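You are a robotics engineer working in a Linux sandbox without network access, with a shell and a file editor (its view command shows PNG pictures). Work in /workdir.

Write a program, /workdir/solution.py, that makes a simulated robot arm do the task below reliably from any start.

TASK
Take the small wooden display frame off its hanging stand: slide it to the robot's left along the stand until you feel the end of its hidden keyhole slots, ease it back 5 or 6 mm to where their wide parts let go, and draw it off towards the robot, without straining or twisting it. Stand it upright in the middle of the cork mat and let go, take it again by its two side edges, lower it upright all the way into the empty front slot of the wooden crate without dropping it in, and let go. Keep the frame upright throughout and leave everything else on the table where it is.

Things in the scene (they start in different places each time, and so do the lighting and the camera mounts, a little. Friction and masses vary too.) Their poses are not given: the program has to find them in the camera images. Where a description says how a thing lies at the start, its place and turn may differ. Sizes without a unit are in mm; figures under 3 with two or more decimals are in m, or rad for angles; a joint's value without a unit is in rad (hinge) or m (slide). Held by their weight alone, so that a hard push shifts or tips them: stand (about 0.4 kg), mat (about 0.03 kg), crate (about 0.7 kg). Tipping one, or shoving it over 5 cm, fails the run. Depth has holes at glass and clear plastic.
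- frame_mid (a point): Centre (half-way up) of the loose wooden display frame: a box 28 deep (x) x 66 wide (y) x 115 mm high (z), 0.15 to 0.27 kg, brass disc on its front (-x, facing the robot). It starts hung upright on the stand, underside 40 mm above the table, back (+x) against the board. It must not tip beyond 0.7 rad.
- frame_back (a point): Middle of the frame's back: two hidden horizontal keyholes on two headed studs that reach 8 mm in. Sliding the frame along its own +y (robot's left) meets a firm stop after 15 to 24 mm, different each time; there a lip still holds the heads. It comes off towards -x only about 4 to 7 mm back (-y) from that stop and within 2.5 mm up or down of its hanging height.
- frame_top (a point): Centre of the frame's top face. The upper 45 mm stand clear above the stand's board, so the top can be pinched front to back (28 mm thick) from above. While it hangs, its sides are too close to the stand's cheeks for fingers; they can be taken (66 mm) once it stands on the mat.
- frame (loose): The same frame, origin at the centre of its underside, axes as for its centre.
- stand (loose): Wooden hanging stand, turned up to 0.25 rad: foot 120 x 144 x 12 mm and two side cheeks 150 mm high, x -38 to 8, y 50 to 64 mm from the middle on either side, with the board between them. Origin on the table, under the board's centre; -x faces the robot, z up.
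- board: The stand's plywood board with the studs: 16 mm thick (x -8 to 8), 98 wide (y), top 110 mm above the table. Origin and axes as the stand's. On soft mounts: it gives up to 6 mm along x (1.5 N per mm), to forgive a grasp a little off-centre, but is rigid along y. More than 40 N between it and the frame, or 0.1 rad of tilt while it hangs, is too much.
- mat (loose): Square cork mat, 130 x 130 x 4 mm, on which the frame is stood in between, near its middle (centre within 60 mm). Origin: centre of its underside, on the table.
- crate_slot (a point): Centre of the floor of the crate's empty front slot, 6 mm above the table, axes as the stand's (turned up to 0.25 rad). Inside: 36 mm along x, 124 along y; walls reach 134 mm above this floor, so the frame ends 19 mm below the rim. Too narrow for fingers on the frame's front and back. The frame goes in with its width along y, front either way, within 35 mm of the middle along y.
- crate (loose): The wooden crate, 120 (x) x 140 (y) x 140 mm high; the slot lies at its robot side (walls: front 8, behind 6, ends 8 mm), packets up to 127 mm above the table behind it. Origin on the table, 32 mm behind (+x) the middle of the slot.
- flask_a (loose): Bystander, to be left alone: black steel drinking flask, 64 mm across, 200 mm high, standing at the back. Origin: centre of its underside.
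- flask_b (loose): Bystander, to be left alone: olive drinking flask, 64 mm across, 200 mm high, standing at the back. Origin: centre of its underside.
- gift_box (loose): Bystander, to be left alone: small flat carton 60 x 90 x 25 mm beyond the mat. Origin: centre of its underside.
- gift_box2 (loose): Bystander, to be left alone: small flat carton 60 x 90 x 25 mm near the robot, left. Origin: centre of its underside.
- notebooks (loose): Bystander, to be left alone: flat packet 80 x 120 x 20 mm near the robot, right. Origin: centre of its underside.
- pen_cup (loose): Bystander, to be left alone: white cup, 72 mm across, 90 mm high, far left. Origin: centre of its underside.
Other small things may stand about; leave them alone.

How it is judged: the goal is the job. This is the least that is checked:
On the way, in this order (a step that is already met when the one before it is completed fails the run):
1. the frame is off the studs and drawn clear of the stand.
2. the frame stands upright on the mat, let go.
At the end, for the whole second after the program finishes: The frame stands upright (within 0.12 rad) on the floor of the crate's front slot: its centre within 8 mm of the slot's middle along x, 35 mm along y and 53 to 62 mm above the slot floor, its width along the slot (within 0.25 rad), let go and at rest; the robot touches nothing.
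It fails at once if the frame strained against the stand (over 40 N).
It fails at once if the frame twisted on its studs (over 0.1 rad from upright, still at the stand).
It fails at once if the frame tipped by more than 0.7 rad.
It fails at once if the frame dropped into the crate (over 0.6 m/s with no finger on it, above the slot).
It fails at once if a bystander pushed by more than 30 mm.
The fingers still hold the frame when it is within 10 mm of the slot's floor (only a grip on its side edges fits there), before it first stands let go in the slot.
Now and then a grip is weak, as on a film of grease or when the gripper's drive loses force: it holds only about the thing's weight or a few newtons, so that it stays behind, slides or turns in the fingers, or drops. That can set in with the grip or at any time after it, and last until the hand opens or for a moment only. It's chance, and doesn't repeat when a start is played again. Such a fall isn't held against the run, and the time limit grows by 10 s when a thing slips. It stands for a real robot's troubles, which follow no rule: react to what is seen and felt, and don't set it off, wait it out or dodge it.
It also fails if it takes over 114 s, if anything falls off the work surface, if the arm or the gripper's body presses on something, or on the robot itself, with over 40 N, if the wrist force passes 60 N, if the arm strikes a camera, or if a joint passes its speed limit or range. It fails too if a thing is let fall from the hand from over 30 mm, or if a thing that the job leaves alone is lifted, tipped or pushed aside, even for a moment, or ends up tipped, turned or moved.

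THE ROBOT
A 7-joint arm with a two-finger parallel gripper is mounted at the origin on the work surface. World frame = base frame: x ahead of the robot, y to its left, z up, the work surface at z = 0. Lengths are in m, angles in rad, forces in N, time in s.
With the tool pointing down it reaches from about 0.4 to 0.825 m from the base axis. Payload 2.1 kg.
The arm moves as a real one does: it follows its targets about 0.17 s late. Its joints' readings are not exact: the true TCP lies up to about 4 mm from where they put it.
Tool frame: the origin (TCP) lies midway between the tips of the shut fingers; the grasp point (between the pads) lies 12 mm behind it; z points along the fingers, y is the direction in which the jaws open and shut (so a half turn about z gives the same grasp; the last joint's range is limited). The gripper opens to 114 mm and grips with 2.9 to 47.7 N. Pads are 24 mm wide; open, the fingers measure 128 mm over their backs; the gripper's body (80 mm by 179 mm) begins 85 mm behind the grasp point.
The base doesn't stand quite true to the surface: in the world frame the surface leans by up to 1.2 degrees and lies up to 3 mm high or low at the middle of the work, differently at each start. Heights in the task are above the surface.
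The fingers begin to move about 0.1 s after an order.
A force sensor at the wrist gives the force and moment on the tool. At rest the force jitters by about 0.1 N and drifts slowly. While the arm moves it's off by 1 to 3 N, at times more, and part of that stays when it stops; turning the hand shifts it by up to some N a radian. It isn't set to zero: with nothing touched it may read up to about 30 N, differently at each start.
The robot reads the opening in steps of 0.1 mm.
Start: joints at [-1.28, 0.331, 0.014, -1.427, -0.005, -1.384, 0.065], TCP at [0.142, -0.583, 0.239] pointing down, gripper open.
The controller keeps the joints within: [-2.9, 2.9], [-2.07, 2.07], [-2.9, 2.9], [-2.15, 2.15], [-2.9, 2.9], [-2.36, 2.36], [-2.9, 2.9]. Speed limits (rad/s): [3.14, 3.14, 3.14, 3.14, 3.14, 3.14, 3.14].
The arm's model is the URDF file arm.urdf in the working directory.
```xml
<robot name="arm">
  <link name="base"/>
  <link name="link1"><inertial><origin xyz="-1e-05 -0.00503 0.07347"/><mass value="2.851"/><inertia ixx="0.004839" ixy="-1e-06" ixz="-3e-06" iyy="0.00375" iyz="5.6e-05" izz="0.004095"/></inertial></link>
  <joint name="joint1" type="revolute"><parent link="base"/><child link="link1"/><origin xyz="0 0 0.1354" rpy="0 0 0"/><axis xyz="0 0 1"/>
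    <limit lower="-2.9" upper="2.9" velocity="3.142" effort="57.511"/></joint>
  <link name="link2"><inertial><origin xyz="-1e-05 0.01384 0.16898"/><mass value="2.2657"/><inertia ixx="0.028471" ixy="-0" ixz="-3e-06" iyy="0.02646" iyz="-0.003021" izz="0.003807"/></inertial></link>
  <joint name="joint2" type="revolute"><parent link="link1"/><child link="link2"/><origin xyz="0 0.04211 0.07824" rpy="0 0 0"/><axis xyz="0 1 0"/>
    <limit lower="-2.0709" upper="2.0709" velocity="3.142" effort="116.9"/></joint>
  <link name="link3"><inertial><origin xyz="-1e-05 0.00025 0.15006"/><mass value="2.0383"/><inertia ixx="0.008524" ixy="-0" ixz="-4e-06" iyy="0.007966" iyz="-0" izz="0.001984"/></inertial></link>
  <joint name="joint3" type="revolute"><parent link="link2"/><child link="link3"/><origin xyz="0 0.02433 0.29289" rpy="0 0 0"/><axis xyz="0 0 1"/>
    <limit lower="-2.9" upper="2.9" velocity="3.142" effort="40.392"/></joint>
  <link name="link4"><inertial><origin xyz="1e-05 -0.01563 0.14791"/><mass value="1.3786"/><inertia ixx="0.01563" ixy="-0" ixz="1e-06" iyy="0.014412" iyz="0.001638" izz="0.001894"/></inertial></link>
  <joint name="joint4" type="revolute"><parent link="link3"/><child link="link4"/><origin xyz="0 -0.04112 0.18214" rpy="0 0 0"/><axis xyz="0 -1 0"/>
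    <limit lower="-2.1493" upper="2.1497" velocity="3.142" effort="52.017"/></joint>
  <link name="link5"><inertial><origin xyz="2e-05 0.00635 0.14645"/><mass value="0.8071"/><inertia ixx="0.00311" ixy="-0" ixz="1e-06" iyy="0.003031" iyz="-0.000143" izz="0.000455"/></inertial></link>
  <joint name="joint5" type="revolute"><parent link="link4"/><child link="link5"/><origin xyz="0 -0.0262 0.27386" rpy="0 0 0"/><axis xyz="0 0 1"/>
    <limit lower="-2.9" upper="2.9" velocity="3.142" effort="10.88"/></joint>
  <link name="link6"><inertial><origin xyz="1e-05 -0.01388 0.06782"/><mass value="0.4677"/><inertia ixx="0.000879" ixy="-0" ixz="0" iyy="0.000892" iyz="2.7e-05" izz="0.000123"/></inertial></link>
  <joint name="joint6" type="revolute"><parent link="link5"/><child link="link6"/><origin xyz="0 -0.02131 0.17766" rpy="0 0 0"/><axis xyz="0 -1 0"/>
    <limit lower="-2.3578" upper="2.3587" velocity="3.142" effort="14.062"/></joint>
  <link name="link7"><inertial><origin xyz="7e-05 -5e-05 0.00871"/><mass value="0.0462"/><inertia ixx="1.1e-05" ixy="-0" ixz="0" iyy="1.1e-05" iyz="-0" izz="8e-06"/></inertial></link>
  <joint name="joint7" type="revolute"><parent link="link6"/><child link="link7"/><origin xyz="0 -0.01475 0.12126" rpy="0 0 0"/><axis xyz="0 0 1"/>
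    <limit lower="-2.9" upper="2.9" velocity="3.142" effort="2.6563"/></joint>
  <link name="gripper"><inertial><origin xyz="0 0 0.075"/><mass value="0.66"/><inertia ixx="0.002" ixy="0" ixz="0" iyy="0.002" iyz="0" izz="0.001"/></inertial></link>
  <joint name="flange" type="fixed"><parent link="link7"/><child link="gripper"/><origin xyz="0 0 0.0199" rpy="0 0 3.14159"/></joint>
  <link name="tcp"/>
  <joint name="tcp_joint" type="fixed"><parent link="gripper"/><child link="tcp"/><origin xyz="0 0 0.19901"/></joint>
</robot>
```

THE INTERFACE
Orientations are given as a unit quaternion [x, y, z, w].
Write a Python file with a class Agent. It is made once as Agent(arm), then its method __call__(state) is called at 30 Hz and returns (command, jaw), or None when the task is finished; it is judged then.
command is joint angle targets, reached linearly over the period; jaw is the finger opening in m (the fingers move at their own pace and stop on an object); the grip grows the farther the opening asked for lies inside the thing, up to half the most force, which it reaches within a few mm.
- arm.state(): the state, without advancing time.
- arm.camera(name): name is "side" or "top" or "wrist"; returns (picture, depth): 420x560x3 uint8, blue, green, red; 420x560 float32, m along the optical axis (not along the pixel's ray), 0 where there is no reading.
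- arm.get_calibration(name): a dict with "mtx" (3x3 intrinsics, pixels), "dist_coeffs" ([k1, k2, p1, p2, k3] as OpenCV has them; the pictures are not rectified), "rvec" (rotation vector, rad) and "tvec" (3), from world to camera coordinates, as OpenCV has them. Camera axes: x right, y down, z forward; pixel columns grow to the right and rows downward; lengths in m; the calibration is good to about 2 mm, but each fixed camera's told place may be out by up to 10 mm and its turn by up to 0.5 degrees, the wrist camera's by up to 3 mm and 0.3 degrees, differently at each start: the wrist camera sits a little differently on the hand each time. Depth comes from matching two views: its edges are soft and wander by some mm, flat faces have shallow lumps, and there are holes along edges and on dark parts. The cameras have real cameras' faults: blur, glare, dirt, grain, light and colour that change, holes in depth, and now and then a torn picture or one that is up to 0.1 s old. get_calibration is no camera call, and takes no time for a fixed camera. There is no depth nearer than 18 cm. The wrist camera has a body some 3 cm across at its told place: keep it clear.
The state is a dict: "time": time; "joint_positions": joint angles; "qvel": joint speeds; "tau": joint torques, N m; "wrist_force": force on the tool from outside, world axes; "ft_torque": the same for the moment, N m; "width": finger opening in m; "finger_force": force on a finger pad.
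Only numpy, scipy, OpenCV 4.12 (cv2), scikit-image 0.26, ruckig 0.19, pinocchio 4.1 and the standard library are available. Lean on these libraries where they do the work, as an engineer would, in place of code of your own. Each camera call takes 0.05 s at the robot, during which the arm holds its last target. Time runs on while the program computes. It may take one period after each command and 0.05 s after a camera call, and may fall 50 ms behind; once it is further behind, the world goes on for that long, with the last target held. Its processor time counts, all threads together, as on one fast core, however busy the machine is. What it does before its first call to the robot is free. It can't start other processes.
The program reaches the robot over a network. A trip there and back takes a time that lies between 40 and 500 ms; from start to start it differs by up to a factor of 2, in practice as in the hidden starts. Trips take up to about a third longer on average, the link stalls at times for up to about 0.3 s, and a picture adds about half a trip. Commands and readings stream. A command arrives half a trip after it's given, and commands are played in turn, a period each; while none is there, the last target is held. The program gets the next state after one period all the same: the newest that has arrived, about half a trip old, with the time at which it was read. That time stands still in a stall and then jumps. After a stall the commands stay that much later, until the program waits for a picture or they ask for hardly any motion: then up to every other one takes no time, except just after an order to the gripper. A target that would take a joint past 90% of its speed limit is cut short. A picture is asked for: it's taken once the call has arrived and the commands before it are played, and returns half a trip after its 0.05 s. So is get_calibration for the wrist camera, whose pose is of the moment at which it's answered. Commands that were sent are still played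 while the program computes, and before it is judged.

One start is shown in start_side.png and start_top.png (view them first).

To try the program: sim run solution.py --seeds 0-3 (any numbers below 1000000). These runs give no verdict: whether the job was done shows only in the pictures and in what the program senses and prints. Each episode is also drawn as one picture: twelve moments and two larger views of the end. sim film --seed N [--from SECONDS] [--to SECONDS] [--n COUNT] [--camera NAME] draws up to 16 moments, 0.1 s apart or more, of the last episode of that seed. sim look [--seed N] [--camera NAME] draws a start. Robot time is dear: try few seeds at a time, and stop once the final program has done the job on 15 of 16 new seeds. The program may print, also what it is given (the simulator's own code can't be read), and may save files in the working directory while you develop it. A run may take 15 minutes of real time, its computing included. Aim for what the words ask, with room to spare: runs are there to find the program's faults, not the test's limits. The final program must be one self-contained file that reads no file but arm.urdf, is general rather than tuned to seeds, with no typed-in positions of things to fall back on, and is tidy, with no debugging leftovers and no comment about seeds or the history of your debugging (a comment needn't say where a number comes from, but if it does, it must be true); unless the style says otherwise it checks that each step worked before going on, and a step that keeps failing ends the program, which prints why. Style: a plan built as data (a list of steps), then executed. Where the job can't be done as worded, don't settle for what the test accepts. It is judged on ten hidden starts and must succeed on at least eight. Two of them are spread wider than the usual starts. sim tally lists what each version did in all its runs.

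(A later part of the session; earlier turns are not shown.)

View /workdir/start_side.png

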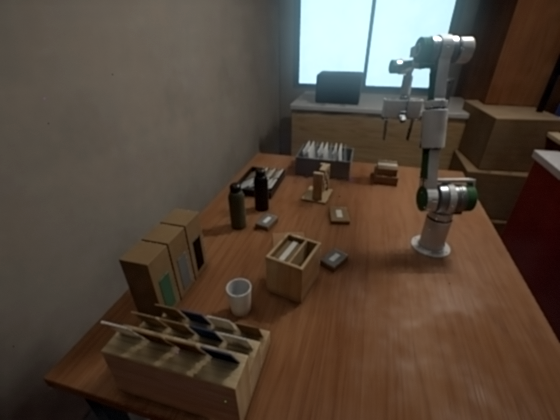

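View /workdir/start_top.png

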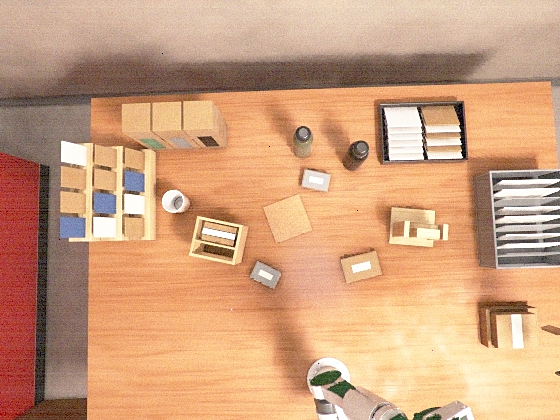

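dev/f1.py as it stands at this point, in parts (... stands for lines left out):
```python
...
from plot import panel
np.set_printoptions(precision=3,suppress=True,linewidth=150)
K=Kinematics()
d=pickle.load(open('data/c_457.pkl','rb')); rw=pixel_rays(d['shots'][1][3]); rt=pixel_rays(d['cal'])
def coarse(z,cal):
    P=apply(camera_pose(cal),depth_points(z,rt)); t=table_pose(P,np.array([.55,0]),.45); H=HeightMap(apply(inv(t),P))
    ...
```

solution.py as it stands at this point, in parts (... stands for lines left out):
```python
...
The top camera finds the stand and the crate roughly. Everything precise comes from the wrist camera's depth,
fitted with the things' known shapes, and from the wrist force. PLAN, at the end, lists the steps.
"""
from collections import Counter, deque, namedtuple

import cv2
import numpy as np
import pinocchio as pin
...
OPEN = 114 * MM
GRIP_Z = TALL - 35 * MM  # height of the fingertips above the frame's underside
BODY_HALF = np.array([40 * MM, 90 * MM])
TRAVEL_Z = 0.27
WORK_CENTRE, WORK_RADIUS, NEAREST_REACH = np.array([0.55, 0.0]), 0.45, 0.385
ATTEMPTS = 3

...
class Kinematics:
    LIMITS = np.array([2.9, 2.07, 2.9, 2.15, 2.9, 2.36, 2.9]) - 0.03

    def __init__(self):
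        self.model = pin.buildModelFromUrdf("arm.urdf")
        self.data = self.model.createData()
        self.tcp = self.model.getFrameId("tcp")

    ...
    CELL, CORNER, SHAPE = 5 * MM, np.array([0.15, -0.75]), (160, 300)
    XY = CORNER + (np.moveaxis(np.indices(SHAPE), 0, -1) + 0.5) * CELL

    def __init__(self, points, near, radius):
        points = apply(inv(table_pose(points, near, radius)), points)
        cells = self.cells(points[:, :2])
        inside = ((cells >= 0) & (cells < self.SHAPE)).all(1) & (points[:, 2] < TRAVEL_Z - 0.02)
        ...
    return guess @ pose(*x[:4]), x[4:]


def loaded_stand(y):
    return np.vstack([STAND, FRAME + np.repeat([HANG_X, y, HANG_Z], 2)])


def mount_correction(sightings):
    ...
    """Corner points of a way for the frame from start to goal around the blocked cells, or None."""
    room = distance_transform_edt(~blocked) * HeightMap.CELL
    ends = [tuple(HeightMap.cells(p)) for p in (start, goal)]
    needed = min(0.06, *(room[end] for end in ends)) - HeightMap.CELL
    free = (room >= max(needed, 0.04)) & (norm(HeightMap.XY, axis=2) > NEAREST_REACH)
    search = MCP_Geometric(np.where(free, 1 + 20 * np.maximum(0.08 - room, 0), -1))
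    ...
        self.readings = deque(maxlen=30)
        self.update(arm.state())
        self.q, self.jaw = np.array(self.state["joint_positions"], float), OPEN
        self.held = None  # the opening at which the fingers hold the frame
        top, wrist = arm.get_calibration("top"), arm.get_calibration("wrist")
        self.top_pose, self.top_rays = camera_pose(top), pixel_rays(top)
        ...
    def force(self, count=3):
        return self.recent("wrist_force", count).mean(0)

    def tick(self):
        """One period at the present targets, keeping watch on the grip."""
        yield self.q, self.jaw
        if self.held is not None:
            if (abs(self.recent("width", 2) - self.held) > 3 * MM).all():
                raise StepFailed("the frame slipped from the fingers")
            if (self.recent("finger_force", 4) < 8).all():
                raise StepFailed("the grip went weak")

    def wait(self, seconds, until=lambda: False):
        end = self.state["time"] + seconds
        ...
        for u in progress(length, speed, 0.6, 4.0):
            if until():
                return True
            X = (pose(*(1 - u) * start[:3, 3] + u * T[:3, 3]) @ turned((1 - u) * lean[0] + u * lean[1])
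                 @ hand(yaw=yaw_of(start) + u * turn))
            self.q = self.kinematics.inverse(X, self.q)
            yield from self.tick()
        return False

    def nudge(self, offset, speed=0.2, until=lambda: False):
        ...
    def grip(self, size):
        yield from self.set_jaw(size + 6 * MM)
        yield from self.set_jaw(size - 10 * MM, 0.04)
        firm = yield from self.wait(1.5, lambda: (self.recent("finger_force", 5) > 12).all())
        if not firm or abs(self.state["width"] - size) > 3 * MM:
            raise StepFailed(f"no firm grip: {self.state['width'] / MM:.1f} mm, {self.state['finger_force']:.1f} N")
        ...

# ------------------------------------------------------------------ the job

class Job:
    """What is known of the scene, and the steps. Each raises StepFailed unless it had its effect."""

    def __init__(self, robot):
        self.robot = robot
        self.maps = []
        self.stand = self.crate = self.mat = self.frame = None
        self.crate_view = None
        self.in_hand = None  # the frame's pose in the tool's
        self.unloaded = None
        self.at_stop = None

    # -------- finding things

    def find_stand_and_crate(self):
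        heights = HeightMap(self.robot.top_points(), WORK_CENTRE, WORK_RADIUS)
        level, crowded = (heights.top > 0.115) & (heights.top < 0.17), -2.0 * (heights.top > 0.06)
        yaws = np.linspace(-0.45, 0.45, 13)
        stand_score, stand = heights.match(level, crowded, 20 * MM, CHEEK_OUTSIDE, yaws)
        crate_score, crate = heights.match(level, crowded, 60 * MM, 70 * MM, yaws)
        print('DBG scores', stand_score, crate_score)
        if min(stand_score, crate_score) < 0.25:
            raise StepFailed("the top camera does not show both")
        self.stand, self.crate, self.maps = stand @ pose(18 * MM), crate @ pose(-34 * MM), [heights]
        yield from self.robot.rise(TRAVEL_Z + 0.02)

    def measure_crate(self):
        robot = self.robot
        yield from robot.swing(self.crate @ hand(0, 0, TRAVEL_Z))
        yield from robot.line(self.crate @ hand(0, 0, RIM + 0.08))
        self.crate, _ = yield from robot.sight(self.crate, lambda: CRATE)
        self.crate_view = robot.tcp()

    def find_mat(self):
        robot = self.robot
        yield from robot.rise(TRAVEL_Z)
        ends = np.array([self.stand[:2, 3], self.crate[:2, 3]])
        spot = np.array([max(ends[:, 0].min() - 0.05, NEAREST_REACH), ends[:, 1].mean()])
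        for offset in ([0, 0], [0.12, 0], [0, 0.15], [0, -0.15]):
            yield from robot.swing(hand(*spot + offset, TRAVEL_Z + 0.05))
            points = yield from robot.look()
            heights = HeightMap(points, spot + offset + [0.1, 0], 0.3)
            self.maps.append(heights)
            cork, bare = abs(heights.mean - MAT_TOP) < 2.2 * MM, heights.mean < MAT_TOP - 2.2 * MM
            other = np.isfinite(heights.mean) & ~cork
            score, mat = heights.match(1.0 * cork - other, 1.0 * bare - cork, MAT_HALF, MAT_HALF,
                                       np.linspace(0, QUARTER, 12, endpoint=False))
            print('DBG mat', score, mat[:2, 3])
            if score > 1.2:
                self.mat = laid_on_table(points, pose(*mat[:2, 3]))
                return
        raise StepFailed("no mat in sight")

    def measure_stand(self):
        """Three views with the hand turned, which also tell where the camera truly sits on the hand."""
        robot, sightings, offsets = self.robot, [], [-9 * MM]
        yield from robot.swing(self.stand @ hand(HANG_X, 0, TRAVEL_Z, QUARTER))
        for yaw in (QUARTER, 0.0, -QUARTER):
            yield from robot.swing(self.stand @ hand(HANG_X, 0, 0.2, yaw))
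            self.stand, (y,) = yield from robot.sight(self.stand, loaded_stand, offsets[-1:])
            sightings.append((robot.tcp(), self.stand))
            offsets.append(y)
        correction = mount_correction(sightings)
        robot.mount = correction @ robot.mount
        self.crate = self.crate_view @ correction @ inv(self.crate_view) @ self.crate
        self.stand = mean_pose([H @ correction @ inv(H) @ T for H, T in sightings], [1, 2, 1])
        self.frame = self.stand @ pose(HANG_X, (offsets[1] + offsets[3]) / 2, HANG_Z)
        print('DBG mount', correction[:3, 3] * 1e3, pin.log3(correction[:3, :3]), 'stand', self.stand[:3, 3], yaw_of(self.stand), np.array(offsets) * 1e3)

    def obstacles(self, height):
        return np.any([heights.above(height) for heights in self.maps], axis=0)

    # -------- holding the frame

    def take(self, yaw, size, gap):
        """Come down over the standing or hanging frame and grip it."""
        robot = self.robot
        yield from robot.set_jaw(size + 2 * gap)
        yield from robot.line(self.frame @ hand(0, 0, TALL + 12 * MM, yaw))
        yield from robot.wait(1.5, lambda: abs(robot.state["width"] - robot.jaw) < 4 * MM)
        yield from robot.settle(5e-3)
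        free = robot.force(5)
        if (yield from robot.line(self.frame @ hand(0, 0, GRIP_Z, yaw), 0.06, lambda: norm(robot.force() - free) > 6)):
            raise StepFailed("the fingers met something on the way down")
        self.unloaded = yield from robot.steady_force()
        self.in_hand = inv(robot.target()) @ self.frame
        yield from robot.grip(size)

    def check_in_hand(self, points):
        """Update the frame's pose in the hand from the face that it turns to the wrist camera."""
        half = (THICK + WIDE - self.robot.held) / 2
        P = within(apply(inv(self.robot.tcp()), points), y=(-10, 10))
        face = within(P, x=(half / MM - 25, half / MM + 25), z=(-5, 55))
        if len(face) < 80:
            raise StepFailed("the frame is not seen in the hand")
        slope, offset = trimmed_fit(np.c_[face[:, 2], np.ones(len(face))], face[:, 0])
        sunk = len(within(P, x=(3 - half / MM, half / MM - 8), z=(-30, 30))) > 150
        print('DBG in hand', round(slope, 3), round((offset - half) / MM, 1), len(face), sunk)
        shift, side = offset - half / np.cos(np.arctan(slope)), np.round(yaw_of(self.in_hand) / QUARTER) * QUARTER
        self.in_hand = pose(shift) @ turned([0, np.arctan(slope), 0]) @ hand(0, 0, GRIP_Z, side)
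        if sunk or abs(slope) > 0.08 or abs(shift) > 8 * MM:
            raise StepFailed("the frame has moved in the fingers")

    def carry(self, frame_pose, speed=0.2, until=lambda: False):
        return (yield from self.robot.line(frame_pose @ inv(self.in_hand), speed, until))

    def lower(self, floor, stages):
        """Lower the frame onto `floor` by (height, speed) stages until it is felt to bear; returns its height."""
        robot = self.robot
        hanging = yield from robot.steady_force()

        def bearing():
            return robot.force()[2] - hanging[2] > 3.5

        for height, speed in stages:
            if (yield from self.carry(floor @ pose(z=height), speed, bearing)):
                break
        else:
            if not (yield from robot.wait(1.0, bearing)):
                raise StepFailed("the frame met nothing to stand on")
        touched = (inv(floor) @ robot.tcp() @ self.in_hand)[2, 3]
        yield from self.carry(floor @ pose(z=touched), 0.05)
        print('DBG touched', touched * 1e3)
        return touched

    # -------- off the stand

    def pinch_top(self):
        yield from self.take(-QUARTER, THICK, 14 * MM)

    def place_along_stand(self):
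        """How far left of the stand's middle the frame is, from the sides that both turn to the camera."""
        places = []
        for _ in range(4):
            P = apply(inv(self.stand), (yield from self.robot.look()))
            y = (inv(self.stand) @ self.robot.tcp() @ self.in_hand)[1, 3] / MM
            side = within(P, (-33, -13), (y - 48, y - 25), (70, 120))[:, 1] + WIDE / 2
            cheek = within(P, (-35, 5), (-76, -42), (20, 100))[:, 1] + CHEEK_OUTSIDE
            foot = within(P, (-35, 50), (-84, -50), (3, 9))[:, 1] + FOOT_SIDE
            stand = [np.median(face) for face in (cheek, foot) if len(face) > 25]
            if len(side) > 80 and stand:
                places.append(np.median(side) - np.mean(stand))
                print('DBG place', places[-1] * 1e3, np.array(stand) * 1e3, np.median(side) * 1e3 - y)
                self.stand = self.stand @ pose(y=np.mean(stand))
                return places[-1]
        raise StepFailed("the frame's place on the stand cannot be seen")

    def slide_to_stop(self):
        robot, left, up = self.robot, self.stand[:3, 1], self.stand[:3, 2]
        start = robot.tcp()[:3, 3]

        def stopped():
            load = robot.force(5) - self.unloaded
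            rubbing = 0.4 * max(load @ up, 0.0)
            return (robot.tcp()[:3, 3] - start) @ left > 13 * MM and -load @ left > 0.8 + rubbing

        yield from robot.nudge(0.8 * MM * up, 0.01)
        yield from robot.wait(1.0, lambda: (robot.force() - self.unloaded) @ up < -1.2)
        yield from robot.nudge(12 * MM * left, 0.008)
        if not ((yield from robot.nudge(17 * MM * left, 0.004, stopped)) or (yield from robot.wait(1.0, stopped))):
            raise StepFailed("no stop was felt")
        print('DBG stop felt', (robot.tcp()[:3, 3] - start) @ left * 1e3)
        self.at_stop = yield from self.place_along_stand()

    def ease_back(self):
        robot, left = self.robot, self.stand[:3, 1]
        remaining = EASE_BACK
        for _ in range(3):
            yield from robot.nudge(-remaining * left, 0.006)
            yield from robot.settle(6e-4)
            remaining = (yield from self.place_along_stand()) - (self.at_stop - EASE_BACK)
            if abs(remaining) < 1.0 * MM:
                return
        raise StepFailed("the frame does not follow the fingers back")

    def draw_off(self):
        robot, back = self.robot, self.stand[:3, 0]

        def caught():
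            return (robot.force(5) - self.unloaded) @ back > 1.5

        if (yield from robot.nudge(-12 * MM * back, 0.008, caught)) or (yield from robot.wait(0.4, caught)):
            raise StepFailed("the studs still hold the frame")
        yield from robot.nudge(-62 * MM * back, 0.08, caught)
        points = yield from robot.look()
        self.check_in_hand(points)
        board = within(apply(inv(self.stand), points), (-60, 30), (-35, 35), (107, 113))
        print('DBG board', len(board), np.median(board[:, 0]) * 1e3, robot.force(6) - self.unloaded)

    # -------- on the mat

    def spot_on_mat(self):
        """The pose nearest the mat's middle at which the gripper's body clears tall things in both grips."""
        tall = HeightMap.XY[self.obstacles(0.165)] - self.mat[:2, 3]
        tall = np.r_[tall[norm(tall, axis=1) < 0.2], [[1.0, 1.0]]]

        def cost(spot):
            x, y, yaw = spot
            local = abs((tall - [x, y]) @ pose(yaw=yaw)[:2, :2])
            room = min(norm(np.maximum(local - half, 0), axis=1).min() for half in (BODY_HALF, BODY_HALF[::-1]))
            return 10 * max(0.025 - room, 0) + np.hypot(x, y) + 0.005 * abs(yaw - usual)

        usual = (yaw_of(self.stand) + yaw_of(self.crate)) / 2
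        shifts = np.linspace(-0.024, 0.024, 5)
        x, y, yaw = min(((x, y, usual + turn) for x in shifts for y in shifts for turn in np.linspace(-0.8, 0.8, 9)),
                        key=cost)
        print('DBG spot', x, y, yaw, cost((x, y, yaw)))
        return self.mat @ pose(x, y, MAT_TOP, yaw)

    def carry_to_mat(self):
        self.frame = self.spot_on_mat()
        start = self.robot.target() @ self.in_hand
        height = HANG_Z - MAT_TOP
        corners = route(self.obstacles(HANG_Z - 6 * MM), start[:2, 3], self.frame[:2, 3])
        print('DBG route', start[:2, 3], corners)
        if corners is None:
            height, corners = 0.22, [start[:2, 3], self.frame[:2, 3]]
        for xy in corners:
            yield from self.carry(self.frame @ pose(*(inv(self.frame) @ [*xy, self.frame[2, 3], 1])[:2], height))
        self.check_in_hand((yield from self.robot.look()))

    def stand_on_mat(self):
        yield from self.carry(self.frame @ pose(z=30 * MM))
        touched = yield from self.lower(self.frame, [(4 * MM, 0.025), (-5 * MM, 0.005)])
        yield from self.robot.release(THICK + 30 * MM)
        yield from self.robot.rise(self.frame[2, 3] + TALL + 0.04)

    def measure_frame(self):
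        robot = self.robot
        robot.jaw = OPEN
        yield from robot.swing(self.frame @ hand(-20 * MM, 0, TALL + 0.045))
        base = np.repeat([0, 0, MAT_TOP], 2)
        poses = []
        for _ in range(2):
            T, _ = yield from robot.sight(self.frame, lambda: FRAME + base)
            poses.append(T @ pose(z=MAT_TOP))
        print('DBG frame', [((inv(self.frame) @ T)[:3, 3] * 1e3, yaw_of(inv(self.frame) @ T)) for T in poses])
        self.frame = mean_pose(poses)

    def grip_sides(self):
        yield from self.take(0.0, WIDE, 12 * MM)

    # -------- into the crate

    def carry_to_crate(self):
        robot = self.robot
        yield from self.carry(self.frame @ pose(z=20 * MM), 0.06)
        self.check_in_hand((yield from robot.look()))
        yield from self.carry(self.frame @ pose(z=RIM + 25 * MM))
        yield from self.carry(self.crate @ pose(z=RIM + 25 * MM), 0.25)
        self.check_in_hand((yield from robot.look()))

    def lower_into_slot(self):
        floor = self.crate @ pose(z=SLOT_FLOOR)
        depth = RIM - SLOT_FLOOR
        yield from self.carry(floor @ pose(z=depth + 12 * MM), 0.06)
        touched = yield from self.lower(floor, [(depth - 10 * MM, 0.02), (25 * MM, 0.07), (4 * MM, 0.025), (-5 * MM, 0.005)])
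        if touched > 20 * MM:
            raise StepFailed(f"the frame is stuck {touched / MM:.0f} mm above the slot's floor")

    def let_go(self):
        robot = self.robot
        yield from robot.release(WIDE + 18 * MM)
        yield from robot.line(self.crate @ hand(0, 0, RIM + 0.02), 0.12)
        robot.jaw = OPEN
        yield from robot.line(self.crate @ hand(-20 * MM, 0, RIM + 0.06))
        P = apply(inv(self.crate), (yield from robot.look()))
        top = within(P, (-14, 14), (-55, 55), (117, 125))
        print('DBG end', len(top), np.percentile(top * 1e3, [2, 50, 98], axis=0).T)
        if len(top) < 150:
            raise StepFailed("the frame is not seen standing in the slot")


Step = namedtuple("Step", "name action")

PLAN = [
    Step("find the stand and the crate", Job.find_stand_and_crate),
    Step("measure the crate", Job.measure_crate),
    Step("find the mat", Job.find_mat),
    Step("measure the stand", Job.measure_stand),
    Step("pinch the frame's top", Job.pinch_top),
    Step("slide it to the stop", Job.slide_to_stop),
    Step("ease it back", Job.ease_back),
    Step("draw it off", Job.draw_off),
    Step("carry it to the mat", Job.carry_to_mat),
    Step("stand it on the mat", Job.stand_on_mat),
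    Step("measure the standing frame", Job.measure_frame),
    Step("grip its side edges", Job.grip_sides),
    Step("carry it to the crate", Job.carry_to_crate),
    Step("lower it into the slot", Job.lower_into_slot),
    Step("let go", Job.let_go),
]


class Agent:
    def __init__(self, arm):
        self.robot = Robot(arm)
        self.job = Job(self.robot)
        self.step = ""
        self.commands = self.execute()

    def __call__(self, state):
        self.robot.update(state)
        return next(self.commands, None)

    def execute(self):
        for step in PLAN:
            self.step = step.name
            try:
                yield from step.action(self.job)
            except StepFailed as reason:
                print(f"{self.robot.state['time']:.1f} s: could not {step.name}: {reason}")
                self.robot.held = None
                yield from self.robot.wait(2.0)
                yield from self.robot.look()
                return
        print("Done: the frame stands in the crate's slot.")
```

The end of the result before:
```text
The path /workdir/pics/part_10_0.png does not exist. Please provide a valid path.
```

```bash
cd /workdir; python - <<'E'
s=open('solution.py').read()
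def rep(a,b,n=1):
    global s
    assert s.count(a)>=1,a
    s=s.replace(a,b)
rep('''TRAVEL_Z = 0.27
''','''STUD_LEVER = 0.235  # from the force sensor down to the studs, with the frame pinched
VIEW_Z, TRAVEL_Z = 0.215, 0.27  # fingertip heights; both clear the flasks
''')
rep("- 0.03\n\n    def __init__","- 0.025\n\n    def __init__")
rep('''def loaded_stand(y):
    return np.vstack([STAND, FRAME + np.repeat([HANG_X, y, HANG_Z], 2)])
''','''def loaded_stand(y, z):
    return np.vstack([STAND, FRAME + np.repeat([HANG_X, y, z], 2)])


def standing_frame(z):
    return FRAME + np.repeat([0, 0, z], 2)
''')
rep("needed = min(0.06, *(room[end] for end in ends)) - HeightMap.CELL","needed = min(0.055, *(room[end] - 2 * HeightMap.CELL for end in ends))")
rep('''        if self.held is not None:
            if (abs(self.recent("width", 2) - self.held) > 3 * MM).all():
                raise StepFailed("the frame slipped from the fingers")
            if (self.recent("finger_force", 4) < 8).all():
                raise StepFailed("the grip went weak")
''','''        if self.held is not None and (self.recent("width", 2) < self.held - 4 * MM).all():
            self.held = None
            raise StepFailed("the frame slipped from the fingers")

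    def weak(self):
        return (self.recent("finger_force", 3) < 15).all()

    def aim(self, T):
        self.q = self.kinematics.inverse(T, self.q)
        yield from self.tick()
''')
rep('''            X = (pose(*(1 - u) * start[:3, 3] + u * T[:3, 3]) @ turned((1 - u) * lean[0] + u * lean[1])
                 @ hand(yaw=yaw_of(start) + u * turn))
            self.q = self.kinematics.inverse(X, self.q)
            yield from self.tick()
''','''            yield from self.aim(pose(*(1 - u) * start[:3, 3] + u * T[:3, 3])
                                @ turned((1 - u) * lean[0] + u * lean[1]) @ hand(yaw=yaw_of(start) + u * turn))
''')
rep('(self.recent("finger_force", 5) > 12)','(self.recent("finger_force", 5) > 15)')
rep('''    def tick(self):''','''    def moment(self, count=3):
        return self.recent("ft_torque", count).mean(0)

    def tick(self):''')
rep('"""One period at the present targets, keeping watch on the grip."""','"""One period at the present targets, keeping watch on what is held."""')
a=s.index('class Job:')
s=s[:a]+'''class Job:
    """What is known of the scene, the steps, and the ways back after a step has failed.

    A step raises StepFailed unless it had its effect. A way back returns the step at which the plan goes on.
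    """

    def __init__(self, robot):
        self.robot = robot
        self.maps = []
        self.stand = self.crate = self.mat = None
        self.crate_view = None  # the hand's pose when the crate was measured
        self.frame = None  # where the frame last hung or stood
        self.spot = None  # where it is to stand on the mat
        self.in_hand = None  # its pose in the tool's
        self.first_hung = None  # its y and z on the stand at the start
        self.at_stop = None  # its y on the stand at the end of the slots
        self.free_moment = None  # the wrist's reading just before the grip
        self.stood_on_mat = False

    # -------- finding things

    def find_stand_and_crate(self):
        yield from self.robot.tick()
        heights = HeightMap(self.robot.top_points(), WORK_CENTRE, WORK_RADIUS)
        level, crowded = (heights.top > 0.115) & (heights.top < 0.17), -2.0 * (heights.top > 0.06)
        yaws = np.linspace(-0.45, 0.45, 13)
        stand_score, stand = heights.match(level, crowded, 20 * MM, CHEEK_OUTSIDE, yaws)
        crate_score, crate = heights.match(level, crowded, 60 * MM, 70 * MM, yaws)
        print('DBG scores', stand_score, crate_score)
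        if min(stand_score, crate_score) < 0.25:
            raise StepFailed("the top camera does not show both")
        self.stand, self.crate, self.maps = stand @ pose(18 * MM), crate @ pose(-34 * MM), [heights]

    def measure_crate(self):
        robot = self.robot
        yield from robot.rise(TRAVEL_Z + 0.02)
        yield from robot.swing(self.crate @ hand(0, 0, TRAVEL_Z))
        yield from robot.line(self.crate @ hand(0, 0, VIEW_Z))
        self.crate, _ = yield from robot.sight(self.crate, lambda: CRATE)
        self.crate_view = robot.tcp()

    def find_mat(self):
        robot = self.robot
        yield from robot.rise(TRAVEL_Z)
        ends = np.array([self.stand[:2, 3], self.crate[:2, 3]])
        between = np.array([max(ends[:, 0].min() - 0.05, NEAREST_REACH), ends[:, 1].mean()])
        others = [between + offset for offset in ([0, -0.15], [0, 0.15], [0.14, 0])]
        view, closer = between, False
        while True:
            yield from robot.swing(hand(*view, TRAVEL_Z + 0.05))
            points = yield from robot.look()
            heights = HeightMap(points, view + [0.1, 0], 0.3)
            self.maps.append(heights)
            cork, bare = abs(heights.mean - MAT_TOP) < 2.2 * MM, heights.mean < MAT_TOP - 2.2 * MM
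            other = np.isfinite(heights.mean) & ~cork
            score, mat = heights.match(1.0 * cork - other, 1.0 * bare - cork, MAT_HALF, MAT_HALF,
                                       np.linspace(0, QUARTER, 12, endpoint=False))
            print('DBG mat', score, mat[:2, 3])
            if score > (1.1 if closer else 1.5):
                self.mat = laid_on_table(points, pose(*mat[:2, 3]))
                return
            closer = score > 0.8 and not closer
            if not closer and not others:
                raise StepFailed("no mat in sight")
            view = np.maximum(mat[:2, 3] - [0.06, 0], [0.35, -1]) if closer else others.pop()

    def sight_stand(self, yaws, hung):
        """Look at the stand with the hand at each yaw; returns the sightings and the frame's y and z on it."""
        robot, sightings, places = self.robot, [], []
        for yaw in yaws:
            yield from robot.swing(self.stand @ hand(HANG_X, 0, VIEW_Z, yaw))
            self.stand, hung = yield from robot.sight(self.stand, loaded_stand, hung)
            sightings.append((robot.tcp(), self.stand))
            places.append(hung)
        print('DBG places', np.array(places).ravel() * 1e3)
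        return sightings, np.mean([places[0], places[-1]], axis=0)

    def measure_stand(self):
        """Three views with the hand turned, which also tell where the camera truly sits on the hand."""
        robot = self.robot
        yield from robot.swing(self.stand @ hand(HANG_X, 0, TRAVEL_Z, QUARTER))
        sightings, self.first_hung = yield from self.sight_stand((QUARTER, 0.0, -QUARTER), (0.0, HANG_Z))
        correction = mount_correction(sightings)
        robot.mount = correction @ robot.mount
        self.crate = self.crate_view @ correction @ inv(self.crate_view) @ self.crate
        self.stand = mean_pose([H @ correction @ inv(H) @ T for H, T in sightings], [1, 2, 1])
        self.frame = self.stand @ pose(HANG_X, *self.first_hung)
        print('DBG mount', correction[:3, 3] * 1e3, pin.log3(correction[:3, :3]), 'stand', self.stand[:3, 3], yaw_of(self.stand))

    def measure_frame(self):
        robot, poses = self.robot, []
        yield from robot.rise(VIEW_Z)
        robot.jaw = OPEN
        yield from robot.swing(pose(*self.frame[:2, 3], VIEW_Z, yaw_of(self.frame)) @ hand(10 * MM))
        for _ in range(2):
            points = yield from robot.look()
            base = (inv(laid_on_table(points, self.frame)) @ self.frame)[2, 3]
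            T, (z,) = fit_shape(points, laid_on_table(points, self.frame), standing_frame, [base])
            poses.append(T @ pose(z=z))
        print('DBG frame', [((inv(self.frame) @ T)[:3, 3] * 1e3, round(yaw_of(inv(self.frame) @ T), 3)) for T in poses])
        self.frame = mean_pose(poses)

    def obstacles(self, height):
        return np.any([heights.above(height) for heights in self.maps], axis=0)

    # -------- holding the frame

    def take(self, yaw, size, height=GRIP_Z):
        """Come down over the standing or hanging frame and grip it."""
        robot = self.robot
        yield from robot.set_jaw(size + 24 * MM)
        yield from robot.line(self.frame @ hand(0, 0, TALL + 12 * MM, yaw))
        yield from robot.wait(1.5, lambda: abs(robot.state["width"] - robot.jaw) < 4 * MM)
        yield from robot.settle(0.01)
        free = robot.force(5)
        if (yield from robot.line(self.frame @ hand(0, 0, height, yaw), 0.06, lambda: norm(robot.force() - free) > 6)):
            raise StepFailed("the fingers met something on the way down")
        yield from robot.steady_force()
        self.free_moment = robot.moment(6)
        self.in_hand = inv(robot.target()) @ self.frame
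        yield from robot.grip(size)

    def held_pose(self):
        return self.robot.target() @ self.in_hand

    def check_in_hand(self, points):
        """Update the frame's pose in the hand from the faces that the wrist camera sees; True if it has slipped."""
        pinched = self.robot.held < (THICK + WIDE) / 2
        half = (WIDE if pinched else THICK) / 2 / MM
        P = within(apply(inv(self.robot.tcp()), points), y=(-10, 10))
        face = within(P, x=(half - 25, half + 25), z=(-5, 65))
        if len(face) < 80:
            return False
        slope, offset = trimmed_fit(np.c_[face[:, 2], np.ones(len(face))], face[:, 0])
        tilt = np.arctan(slope)
        shift = offset - half * MM / np.cos(tilt)
        lean = pose(shift) @ turned([0, tilt, 0])
        top = within(apply(inv(lean), P), x=(3 - half, half - 8), z=(-30, 15))
        height = TALL + np.median(top[:, 2]) if len(top) > 150 else self.in_hand[2, 3]
        sunk = height - self.in_hand[2, 3]
        self.in_hand = lean @ hand(0, 0, height, np.round(yaw_of(self.in_hand) / QUARTER) * QUARTER)
        print('DBG in hand', round(slope, 3), round(shift / MM, 1), len(face), len(top), round(sunk / MM, 1))
        return abs(tilt) > 0.04 or abs(shift + 0.04 * slope) > 3 * MM or sunk > 5 * MM

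    def carry(self, frame_pose, speed=0.2, until=lambda: False):
        return (yield from self.robot.line(frame_pose @ inv(self.in_hand), speed, until))

    def lower(self, floor, stages):
        """Lower the frame towards `floor` by (height, speed) stages until it is felt to bear; returns its height."""
        robot = self.robot
        yield from robot.settle(4e-3)
        hanging = robot.force(6)[2]

        def bearing(newtons=2.5):
            return robot.force()[2] - hanging > newtons

        for height, speed in stages:
            while (yield from self.carry(floor @ pose(z=height), speed, bearing)):
                yield from robot.wait(0.1)
                if bearing(1.5):
                    break
            else:
                continue
            break
        if not (yield from robot.wait(1.0, lambda: bearing(1.2))):
            raise StepFailed("the frame met nothing to stand on")
        touched = (inv(floor) @ robot.tcp() @ self.in_hand)[2, 3]
        yield from self.carry(floor @ pose(z=touched), 0.05)
        print('DBG touched', touched * 1e3)
        return touched

    # -------- off the stand

    def pinch_top(self):
        yield from self.take(-QUARTER, THICK)

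    def side_load(self):
        """The stand's push on the frame along its x and y, from the wrist's moment, which is the finer sense."""
        moment = (self.robot.moment() - self.free_moment) @ self.stand[:3, :3]
        return np.array([-moment[1], moment[0]]) / STUD_LEVER

    def demand_firm_grip(self):
        if self.robot.weak():
            raise StepFailed("the grip went weak")

    def look_along_stand(self):
        """The frame's y on the stand, and how far the stand has gone left since it was last seen."""
        for _ in range(3):
            points = yield from self.robot.look()
            self.demand_firm_grip()
            if self.check_in_hand(points):
                raise StepFailed("the frame has moved in the fingers")
            P = apply(inv(self.stand), points)
            y = (inv(self.stand) @ self.robot.tcp() @ self.in_hand)[1, 3] / MM
            side = within(P, (-33, -13), (y - 40, y - 26), (70, 120))[:, 1] + WIDE / 2
            cheek = within(P, (-35, 5), (-76, -44), (20, 100))[:, 1] + CHEEK_OUTSIDE
            foot = within(P, (-35, 50), (-84, -52), (3, 9))[:, 1] + FOOT_SIDE
            shifts = [np.median(face) for face in (cheek, foot) if len(face) > 25]
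            if len(side) > 80 and shifts:
                shift = np.mean(shifts)
                self.stand = self.stand @ pose(y=shift)
                print('DBG place', round((np.median(side) - shift) * 1e3, 1), np.array(shifts) * 1e3, self.side_load())
                return np.median(side) - shift, shift
        raise StepFailed("the frame's place on the stand cannot be seen")

    def slide_to_stop(self):
        """Slide with the frame's weight off the studs and its back lightly on the board, so no head can snag."""
        robot, axes = self.robot, self.stand[:3, :3]
        _, y, z = (inv(self.stand) @ self.frame)[:3, 3]
        sag = self.first_hung[1] - z
        if sag > 1 * MM:
            yield from robot.nudge(sag * axes[:, 2], 0.01)
            yield from robot.settle()
        start, done = robot.target(), y - self.first_hung[0]
        travel, press, lift = 0.0, 0.6 * MM, 0.8 * MM
        for _ in range(3):
            for period in range(int(12 / DT)):
                self.demand_firm_grip()
                load, gone = self.side_load(), (robot.tcp()[:3, 3] - start[:3, 3]) @ axes[:, 1]
                felt = gone > max(13 * MM - done, 1 * MM) and -load[1] > 0.6 + 0.3 * abs(load[0])
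                if (felt and period > 8) or travel > max(29 * MM - done, 12 * MM):
                    break
                travel += (7 if done + travel < 12 * MM else 3.5) * MM * DT
                press = np.clip(press + 0.8 * MM * DT * np.clip(load[0] + 0.4, -0.6, 0.6), -2 * MM, 3 * MM)
                onset = min(1.0, travel / (1.5 * MM))
                yield from robot.aim(pose(*axes @ [onset * press, travel, onset * lift]) @ start)
            print('DBG stop felt', felt, round(gone * 1e3, 1), 'press', round(press * 1e3, 1), load)
            yield from robot.settle(1.5e-3)
            self.at_stop, shoved = yield from self.look_along_stand()
            if self.at_stop - self.first_hung[0] > 14 * MM and (shoved > 0.7 * MM or self.side_load()[1] < -0.8):
                return
        raise StepFailed("no firm stop was found")

    def ease_back(self):
        robot, left = self.robot, self.stand[:3, 1]
        remaining = EASE_BACK
        for _ in range(3):
            ahead = (robot.target() - robot.tcp())[:3, 3] @ left
            yield from robot.nudge(-(remaining + ahead) * left, 0.006)
            yield from robot.settle(6e-4)
            place, _ = yield from self.look_along_stand()
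            remaining = place - (self.at_stop - EASE_BACK)
            if abs(remaining) < 0.9 * MM:
                return
        raise StepFailed("the frame does not follow the fingers back")

    def draw_off(self):
        robot, back = self.robot, self.stand[:3, 0]

        def caught():
            return self.side_load()[0] > 0.7

        self.demand_firm_grip()
        if (yield from robot.nudge(-15 * MM * back, 0.008, caught)) or (yield from robot.wait(0.3, caught)):
            raise StepFailed("the studs still hold the frame")
        points = yield from robot.look()
        board = within(apply(inv(self.stand), points), (-40, 20), (-40, 0), (107, 113))
        board = board[board[:, 0] > (inv(self.stand) @ self.held_pose())[0, 3] + THICK / 2]
        print('DBG board', len(board), np.median(board[:, 0]) * 1e3 if len(board) else None, self.side_load())
        if caught() or (len(board) > 100 and np.median(board[:, 0]) < -9 * MM):
            raise StepFailed("the stand came along with the frame")
        self.check_in_hand(points)

    # -------- on the mat

    def spot_on_mat(self):
        """The pose nearest the mat's middle at which the gripper's body clears tall things in both grips."""
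        tall = HeightMap.XY[self.obstacles(0.165)] - self.mat[:2, 3]
        tall = np.r_[tall[norm(tall, axis=1) < 0.2], [[1.0, 1.0]]]
        usual = (yaw_of(self.stand) + yaw_of(self.crate)) / 2

        def cost(spot):
            x, y, yaw = spot
            local = abs((tall - [x, y]) @ pose(yaw=yaw)[:2, :2])
            room = min(norm(np.maximum(local - half, 0), axis=1).min() for half in (BODY_HALF, BODY_HALF[::-1]))
            too_near = max(NEAREST_REACH + 0.02 - norm(self.mat[:2, 3] + [x, y]), 0)
            return 10 * (max(0.02 - room, 0) + too_near) + np.hypot(x, y) + 0.005 * abs(yaw - usual)

        shifts, yaws = np.linspace(-0.03, 0.03, 7), usual + np.linspace(-0.8, 0.8, 9)
        x, y, yaw = min(product(shifts, shifts, yaws), key=cost)
        print('DBG spot', x, y, yaw, cost((x, y, yaw)))
        return self.mat @ pose(x, y, MAT_TOP, yaw)

    def clear_stand(self):
        """Bring the frame out in front of the stand's foot, as far as the arm can bend."""
        here = inv(self.stand) @ self.held_pose()
        if abs(here[1, 3]) > FOOT_SIDE or not -95 * MM < here[0, 3] < 0:
            return
        if here[2, 3] < 20 * MM:
            yield from self.robot.nudge(10 * MM * self.stand[:3, 2], 0.05)
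        ways = [(x - here[0, 3]) * self.stand[:3, 0] for x in MM * np.array([-100, -85, -70, -55])]
        start = self.robot.target()[:2, 3]
        yield from self.robot.nudge(next((way for way in ways if norm(start + way[:2]) > NEAREST_REACH + 0.005),
                                         ways[-1]), 0.1)

    def carry_to_mat(self):
        """Low and around the things if there is a way, otherwise over them."""
        self.spot = self.spot_on_mat()
        yield from self.clear_stand()
        start, goal = self.held_pose()[:3, 3], self.spot[:2, 3]
        low = start[2] - self.spot[2, 3] < 2 * HANG_Z
        corners = route(self.obstacles(HANG_Z - 6 * MM), start[:2], goal) if low else None
        height = HANG_Z - MAT_TOP if corners else VIEW_Z
        print('DBG route', start[:2], corners)
        if start[2] < self.spot[2, 3] + height - 0.02:
            yield from self.robot.nudge([0, 0, self.spot[2, 3] + height - start[2]])
        for xy in corners or [goal]:
            yield from self.carry(self.spot @ pose(*(inv(self.spot) @ [*xy, self.spot[2, 3], 1])[:2], height))
        self.check_in_hand((yield from self.robot.look()))

    def set_down(self, spot):
        """Stand the frame on a spot below it and let go."""
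        above = min((inv(spot) @ self.held_pose())[2, 3], 35 * MM)
        yield from self.carry(spot @ pose(z=above))
        touched = yield from self.lower(spot, [(4 * MM, 0.025), (-8 * MM, 0.005)])
        if touched > 36 * MM:
            raise StepFailed("the frame stands on something")
        self.frame = spot
        yield from self.robot.release(self.robot.held + 24 * MM)

    def stand_on_mat(self):
        yield from self.set_down(self.spot)

    def check_on_mat(self):
        yield from self.measure_frame()
        if not self.on_mat():
            raise StepFailed("the frame is not near the mat's middle")
        self.stood_on_mat = True

    def on_mat(self):
        return norm(self.frame[:2, 3] - self.mat[:2, 3]) < 0.048

    def grip_sides(self):
        yield from self.take(0.0, WIDE)

    # -------- into the crate

    def lift(self):
        robot = self.robot
        yield from self.carry(self.frame @ pose(z=15 * MM), 0.05, robot.weak)
        points = yield from robot.look()
        self.demand_firm_grip()
        if self.check_in_hand(points):
            raise StepFailed("the frame has moved in the fingers")

    def carry_to_crate(self):
        robot, height = self.robot, RIM + 35 * MM
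        yield from self.carry(self.frame @ pose(z=height), 0.25, robot.weak)
        self.demand_firm_grip()
        if self.flask_on_way():
            height = VIEW_Z
            yield from self.carry(self.frame @ pose(z=height))
        yield from self.carry(self.crate @ pose(z=height), 0.25)
        self.check_in_hand((yield from robot.look()))
        if abs(self.in_hand[0, 2]) > 0.12 or self.in_hand[2, 3] > TALL - 10 * MM:
            raise StepFailed("the frame sits too badly in the fingers")

    def flask_on_way(self):
        room = distance_transform_edt(~self.obstacles(0.165)) * HeightMap.CELL
        return room[tuple(HeightMap.cells(np.linspace(self.frame[:2, 3], self.crate[:2, 3], 100)).T)].min() < 0.06

    def lower_into_slot(self):
        floor, depth = self.crate @ pose(z=SLOT_FLOOR), RIM - SLOT_FLOOR
        yield from self.carry(floor @ pose(z=depth + 25 * MM), 0.1)
        touched = yield from self.lower(floor, [(depth - 10 * MM, 0.03), (30 * MM, 0.07), (4 * MM, 0.025),
                                                (-8 * MM, 0.005)])
        if touched > 30 * MM:
            raise StepFailed(f"the frame is stuck {touched / MM:.0f} mm above the slot's floor")

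    def let_go(self):
        robot = self.robot
        yield from robot.release(WIDE + 18 * MM)
        yield from robot.line(self.crate @ hand(0, 0, VIEW_Z), 0.15)
        for _ in range(3):
            top = within(apply(inv(self.crate), (yield from robot.look())), (-14, 14), (-55, 55), (117, 125))
            if len(top) > 150:
                print('DBG end', len(top), np.percentile(top * 1e3, [2, 50, 98], axis=0).T.ravel())
                return
        raise StepFailed("the frame is not seen standing in the slot")

    # -------- ways back

    def look_again(self):
        """Find the stand and the crate anew, with the arm drawn aside."""
        yield from self.robot.rise(TRAVEL_Z + 0.02)
        yield from self.robot.swing(self.robot.home)
        return Job.find_stand_and_crate

    def hang_back(self):
        """Leave the frame on its studs, measure it again, and take a fresh grip."""
        robot = self.robot
        if robot.held is not None:
            gap = HANG_X + 1 * MM - (inv(self.stand) @ self.held_pose())[0, 3]
            yield from robot.nudge(gap * self.stand[:3, 0], 0.008, lambda: self.side_load()[0] < -0.6)
            yield from robot.settle(2e-3)
        y = (inv(self.stand) @ robot.target())[1, 3]
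        yield from robot.release(THICK + 24 * MM)
        yield from robot.rise(VIEW_Z)
        robot.jaw = OPEN
        try:
            sightings, hung = yield from self.sight_stand((-QUARTER, -QUARTER), (y, HANG_Z - 1.5 * MM))
        except StepFailed:
            return (yield from self.search())
        self.stand = mean_pose([T for _, T in sightings])
        self.frame = self.stand @ pose(HANG_X, *hung)
        return Job.pinch_top

    def put_back(self):
        """Stand the frame where it was taken, or on the mat, for a fresh grip; look for it if it is lost."""
        if self.robot.held is None:
            return (yield from self.search())
        here = self.held_pose()
        if self.stood_on_mat and norm(here[:2, 3] - self.frame[:2, 3]) < 0.02 and self.frame[2, 3] > -1:
            yield from self.set_down(self.frame)
            return (yield from self.retake())
        if norm(here[:2, 3] - self.crate[:2, 3]) < 0.05:
            yield from self.carry(self.crate @ pose(z=RIM + 35 * MM), 0.1)
        return Job.carry_to_mat

    def retake(self):
        """Measure the standing frame, and choose how the plan goes on with it."""
        yield from self.measure_frame()
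        if self.stood_on_mat or self.on_mat():
            self.stood_on_mat = True
            return Job.grip_sides
        on_foot = norm(self.frame[:2, 3] - self.stand[:2, 3]) < 60 * MM
        yaw = -QUARTER if yaw_of(self.frame) > -0.4 else QUARTER
        yield from self.take(yaw, THICK, TALL - 14 * MM if on_foot else GRIP_Z)
        return Job.carry_to_mat

    def search(self):
        """Look for the frame, standing, about the place where the hand last had it."""
        robot = self.robot
        near = robot.tcp()[:2, 3]
        yield from robot.release(min(robot.state["width"] + 16 * MM, OPEN))
        yield from robot.rise(TRAVEL_Z)
        robot.jaw = OPEN
        for yaw in (0.0, -QUARTER, QUARTER):
            yield from robot.swing(hand(*near, TRAVEL_Z + 0.02, yaw))
            points = yield from robot.look()
            heights = HeightMap(points, near, 0.3)
            level = (heights.top > TALL - 5 * MM) & (heights.top < TALL + 16 * MM)
            level &= ~self.covered_by(self.crate, CRATE[1:] + [0, 8 * MM, 0, 0, 0, 0])
            level &= norm(HeightMap.XY - near, axis=2) < 0.2
            score, frame = heights.match(level, -1.0 * level, THICK / 2, WIDE / 2, np.linspace(-QUARTER, QUARTER, 25))
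            print('DBG search', score, frame[:2, 3], yaw_of(frame))
            if score > 0.6:
                base = np.median(heights.top[level & self.covered_by(frame, FRAME)]) - TALL
                self.frame = laid_on_table(points, frame) @ pose(z=base)
                return (yield from self.retake())
        raise StepFailed("the frame is not standing anywhere near")

    @staticmethod
    def covered_by(T, boxes):
        """The cells within the outline of a shape."""
        local = (HeightMap.XY - T[:2, 3]) @ T[:2, :2]
        low, high = boxes[:, 0:4:2].min(0), boxes[:, 1:4:2].max(0)
        return ((local > low) & (local < high)).all(2)


Step = namedtuple("Step", "name action way_back")

PLAN = [
    Step("find the stand and the crate", Job.find_stand_and_crate, None),
    Step("measure the crate", Job.measure_crate, Job.look_again),
    Step("find the mat", Job.find_mat, None),
    Step("measure the stand", Job.measure_stand, Job.look_again),
    Step("pinch the frame's top", Job.pinch_top, Job.hang_back),
    Step("slide it to the stop", Job.slide_to_stop, Job.hang_back),
    Step("ease it back", Job.ease_back, Job.hang_back),
    Step("draw it off", Job.draw_off, Job.hang_back),
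    Step("carry it to the mat", Job.carry_to_mat, Job.put_back),
    Step("stand it on the mat", Job.stand_on_mat, Job.put_back),
    Step("see it stand there", Job.check_on_mat, Job.search),
    Step("grip its side edges", Job.grip_sides, Job.search),
    Step("lift it", Job.lift, Job.put_back),
    Step("carry it to the crate", Job.carry_to_crate, Job.put_back),
    Step("lower it into the slot", Job.lower_into_slot, Job.put_back),
    Step("let go", Job.let_go, Job.search),
]


class Agent:
    def __init__(self, arm):
        self.robot = Robot(arm)
        self.step = PLAN[0].name
        self.commands = self.execute(Job(self.robot))

    def __call__(self, state):
        self.robot.update(state)
        return next(self.commands, None)

    def execute(self, job):
        actions, failures = [step.action for step in PLAN], Counter()
        index, failed = 0, False
        while index < len(PLAN):
            step = PLAN[index]
            try:
                if failed and step.way_back:
                    self.step = f"recover from failing to {step.name}"
                    index = actions.index((yield from step.way_back(job)))
                else:
                    self.step = step.name
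                    yield from step.action(job)
                    index += 1
                failed = False
            except StepFailed as reason:
                failed = True
                failures[step.name] += 1
                print(f"{self.robot.state['time']:.1f} s: could not {self.step}: {reason}")
                if failures[step.name] >= ATTEMPTS:
                    print(f"Giving up: '{step.name}' keeps failing.")
                    return
        print("Done: the frame stands in the crate's slot.")
'''
rep("from collections import Counter, deque, namedtuple\n","from collections import Counter, deque, namedtuple\nfrom itertools import product\n")
rep("        self.held = None  # the opening","        self.home = pose(z=0.06) @ self.tcp()\n        self.held = None  # the opening")
rep(" and self.frame[2, 3] > -1:",":")
open('solution.py','w').write(s)
E
cat > dev/f5.py <<'E'
import sys,pickle,glob;sys.path.insert(0,'.')
from solution import *
np.set_printoptions(precision=2,suppress=True,linewidth=150)
K=Kinematics()
d=pickle.load(open('data/c_457.pkl','rb')); rw=pixel_rays(d['shots'][1][3]); rt=pixel_rays(d['cal'])
def coarse(z,cal):
    H=HeightMap(apply(camera_pose(cal),depth_points(z,rt)),WORK_CENTRE,WORK_RADIUS)
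    hi=(H.top>.115)&(H.top<.17); tall=-2.*(H.top>.06); yaws=np.linspace(-.45,.45,13)
    return H.match(hi,tall,.02,.064,yaws)[1]@pose(.018),H.match(hi,tall,.06,.07,yaws)[1]@pose(-.034)
if __name__=='__main__':
  for f in sorted(glob.glob('data/r*.pkl')):
    d=pickle.load(open(f,'rb')); stand,crate=coarse(d['shots'][0][3],d['cal']); out=[]; e=(0,HANG_Z)
    for n,step,jpg,z,st,M in d['shots']:
        P=apply(K.forward(st['joint_positions'])@M,depth_points(z,rw)) if n=='wrist' else None
        if step=='measure the stand':
            stand,e=fit_shape(P,laid_on_table(P,stand),loaded_stand,e); out+=[*e*1e3]
    print(f,np.array(out))
E
OMP_NUM_THREADS=1 python dev/f5.py
```

```text
data/r11419.pkl [-5.51 39.52 -5.66 39.64 -5.39 39.64]
data/r18953.pkl [-11.07  39.63 -11.34  39.7  -11.43  39.72]
data/r22320.pkl [-11.9   39.6  -12.36  39.46 -11.08  39.61]
data/r24444.pkl [-7.57 39.6  -8.56 39.6  -7.57 39.74]
data/r24546.pkl [-13.81  39.63 -14.44  39.51 -13.11  39.68]
data/r25530.pkl [-6.55 39.66 -6.25 39.71 -6.53 39.72]
data/r28867.pkl [-13.58  39.67 -15.51  39.63 -14.12  39.65]
data/r47828.pkl [-6.84 39.64 -5.19 39.57 -6.45 39.76]
data/r53485.pkl [-6.67 39.52 -6.81 39.52 -6.12 39.66]
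data/r59041.pkl [-10.72  39.46 -10.13  39.6   -9.42  39.59]
data/r61631.pkl [-10.43  39.55 -11.4   39.56 -11.23  39.58]
data/r86730.pkl [-9.11 39.79 -9.39 39.85 -9.74 39.82]
```

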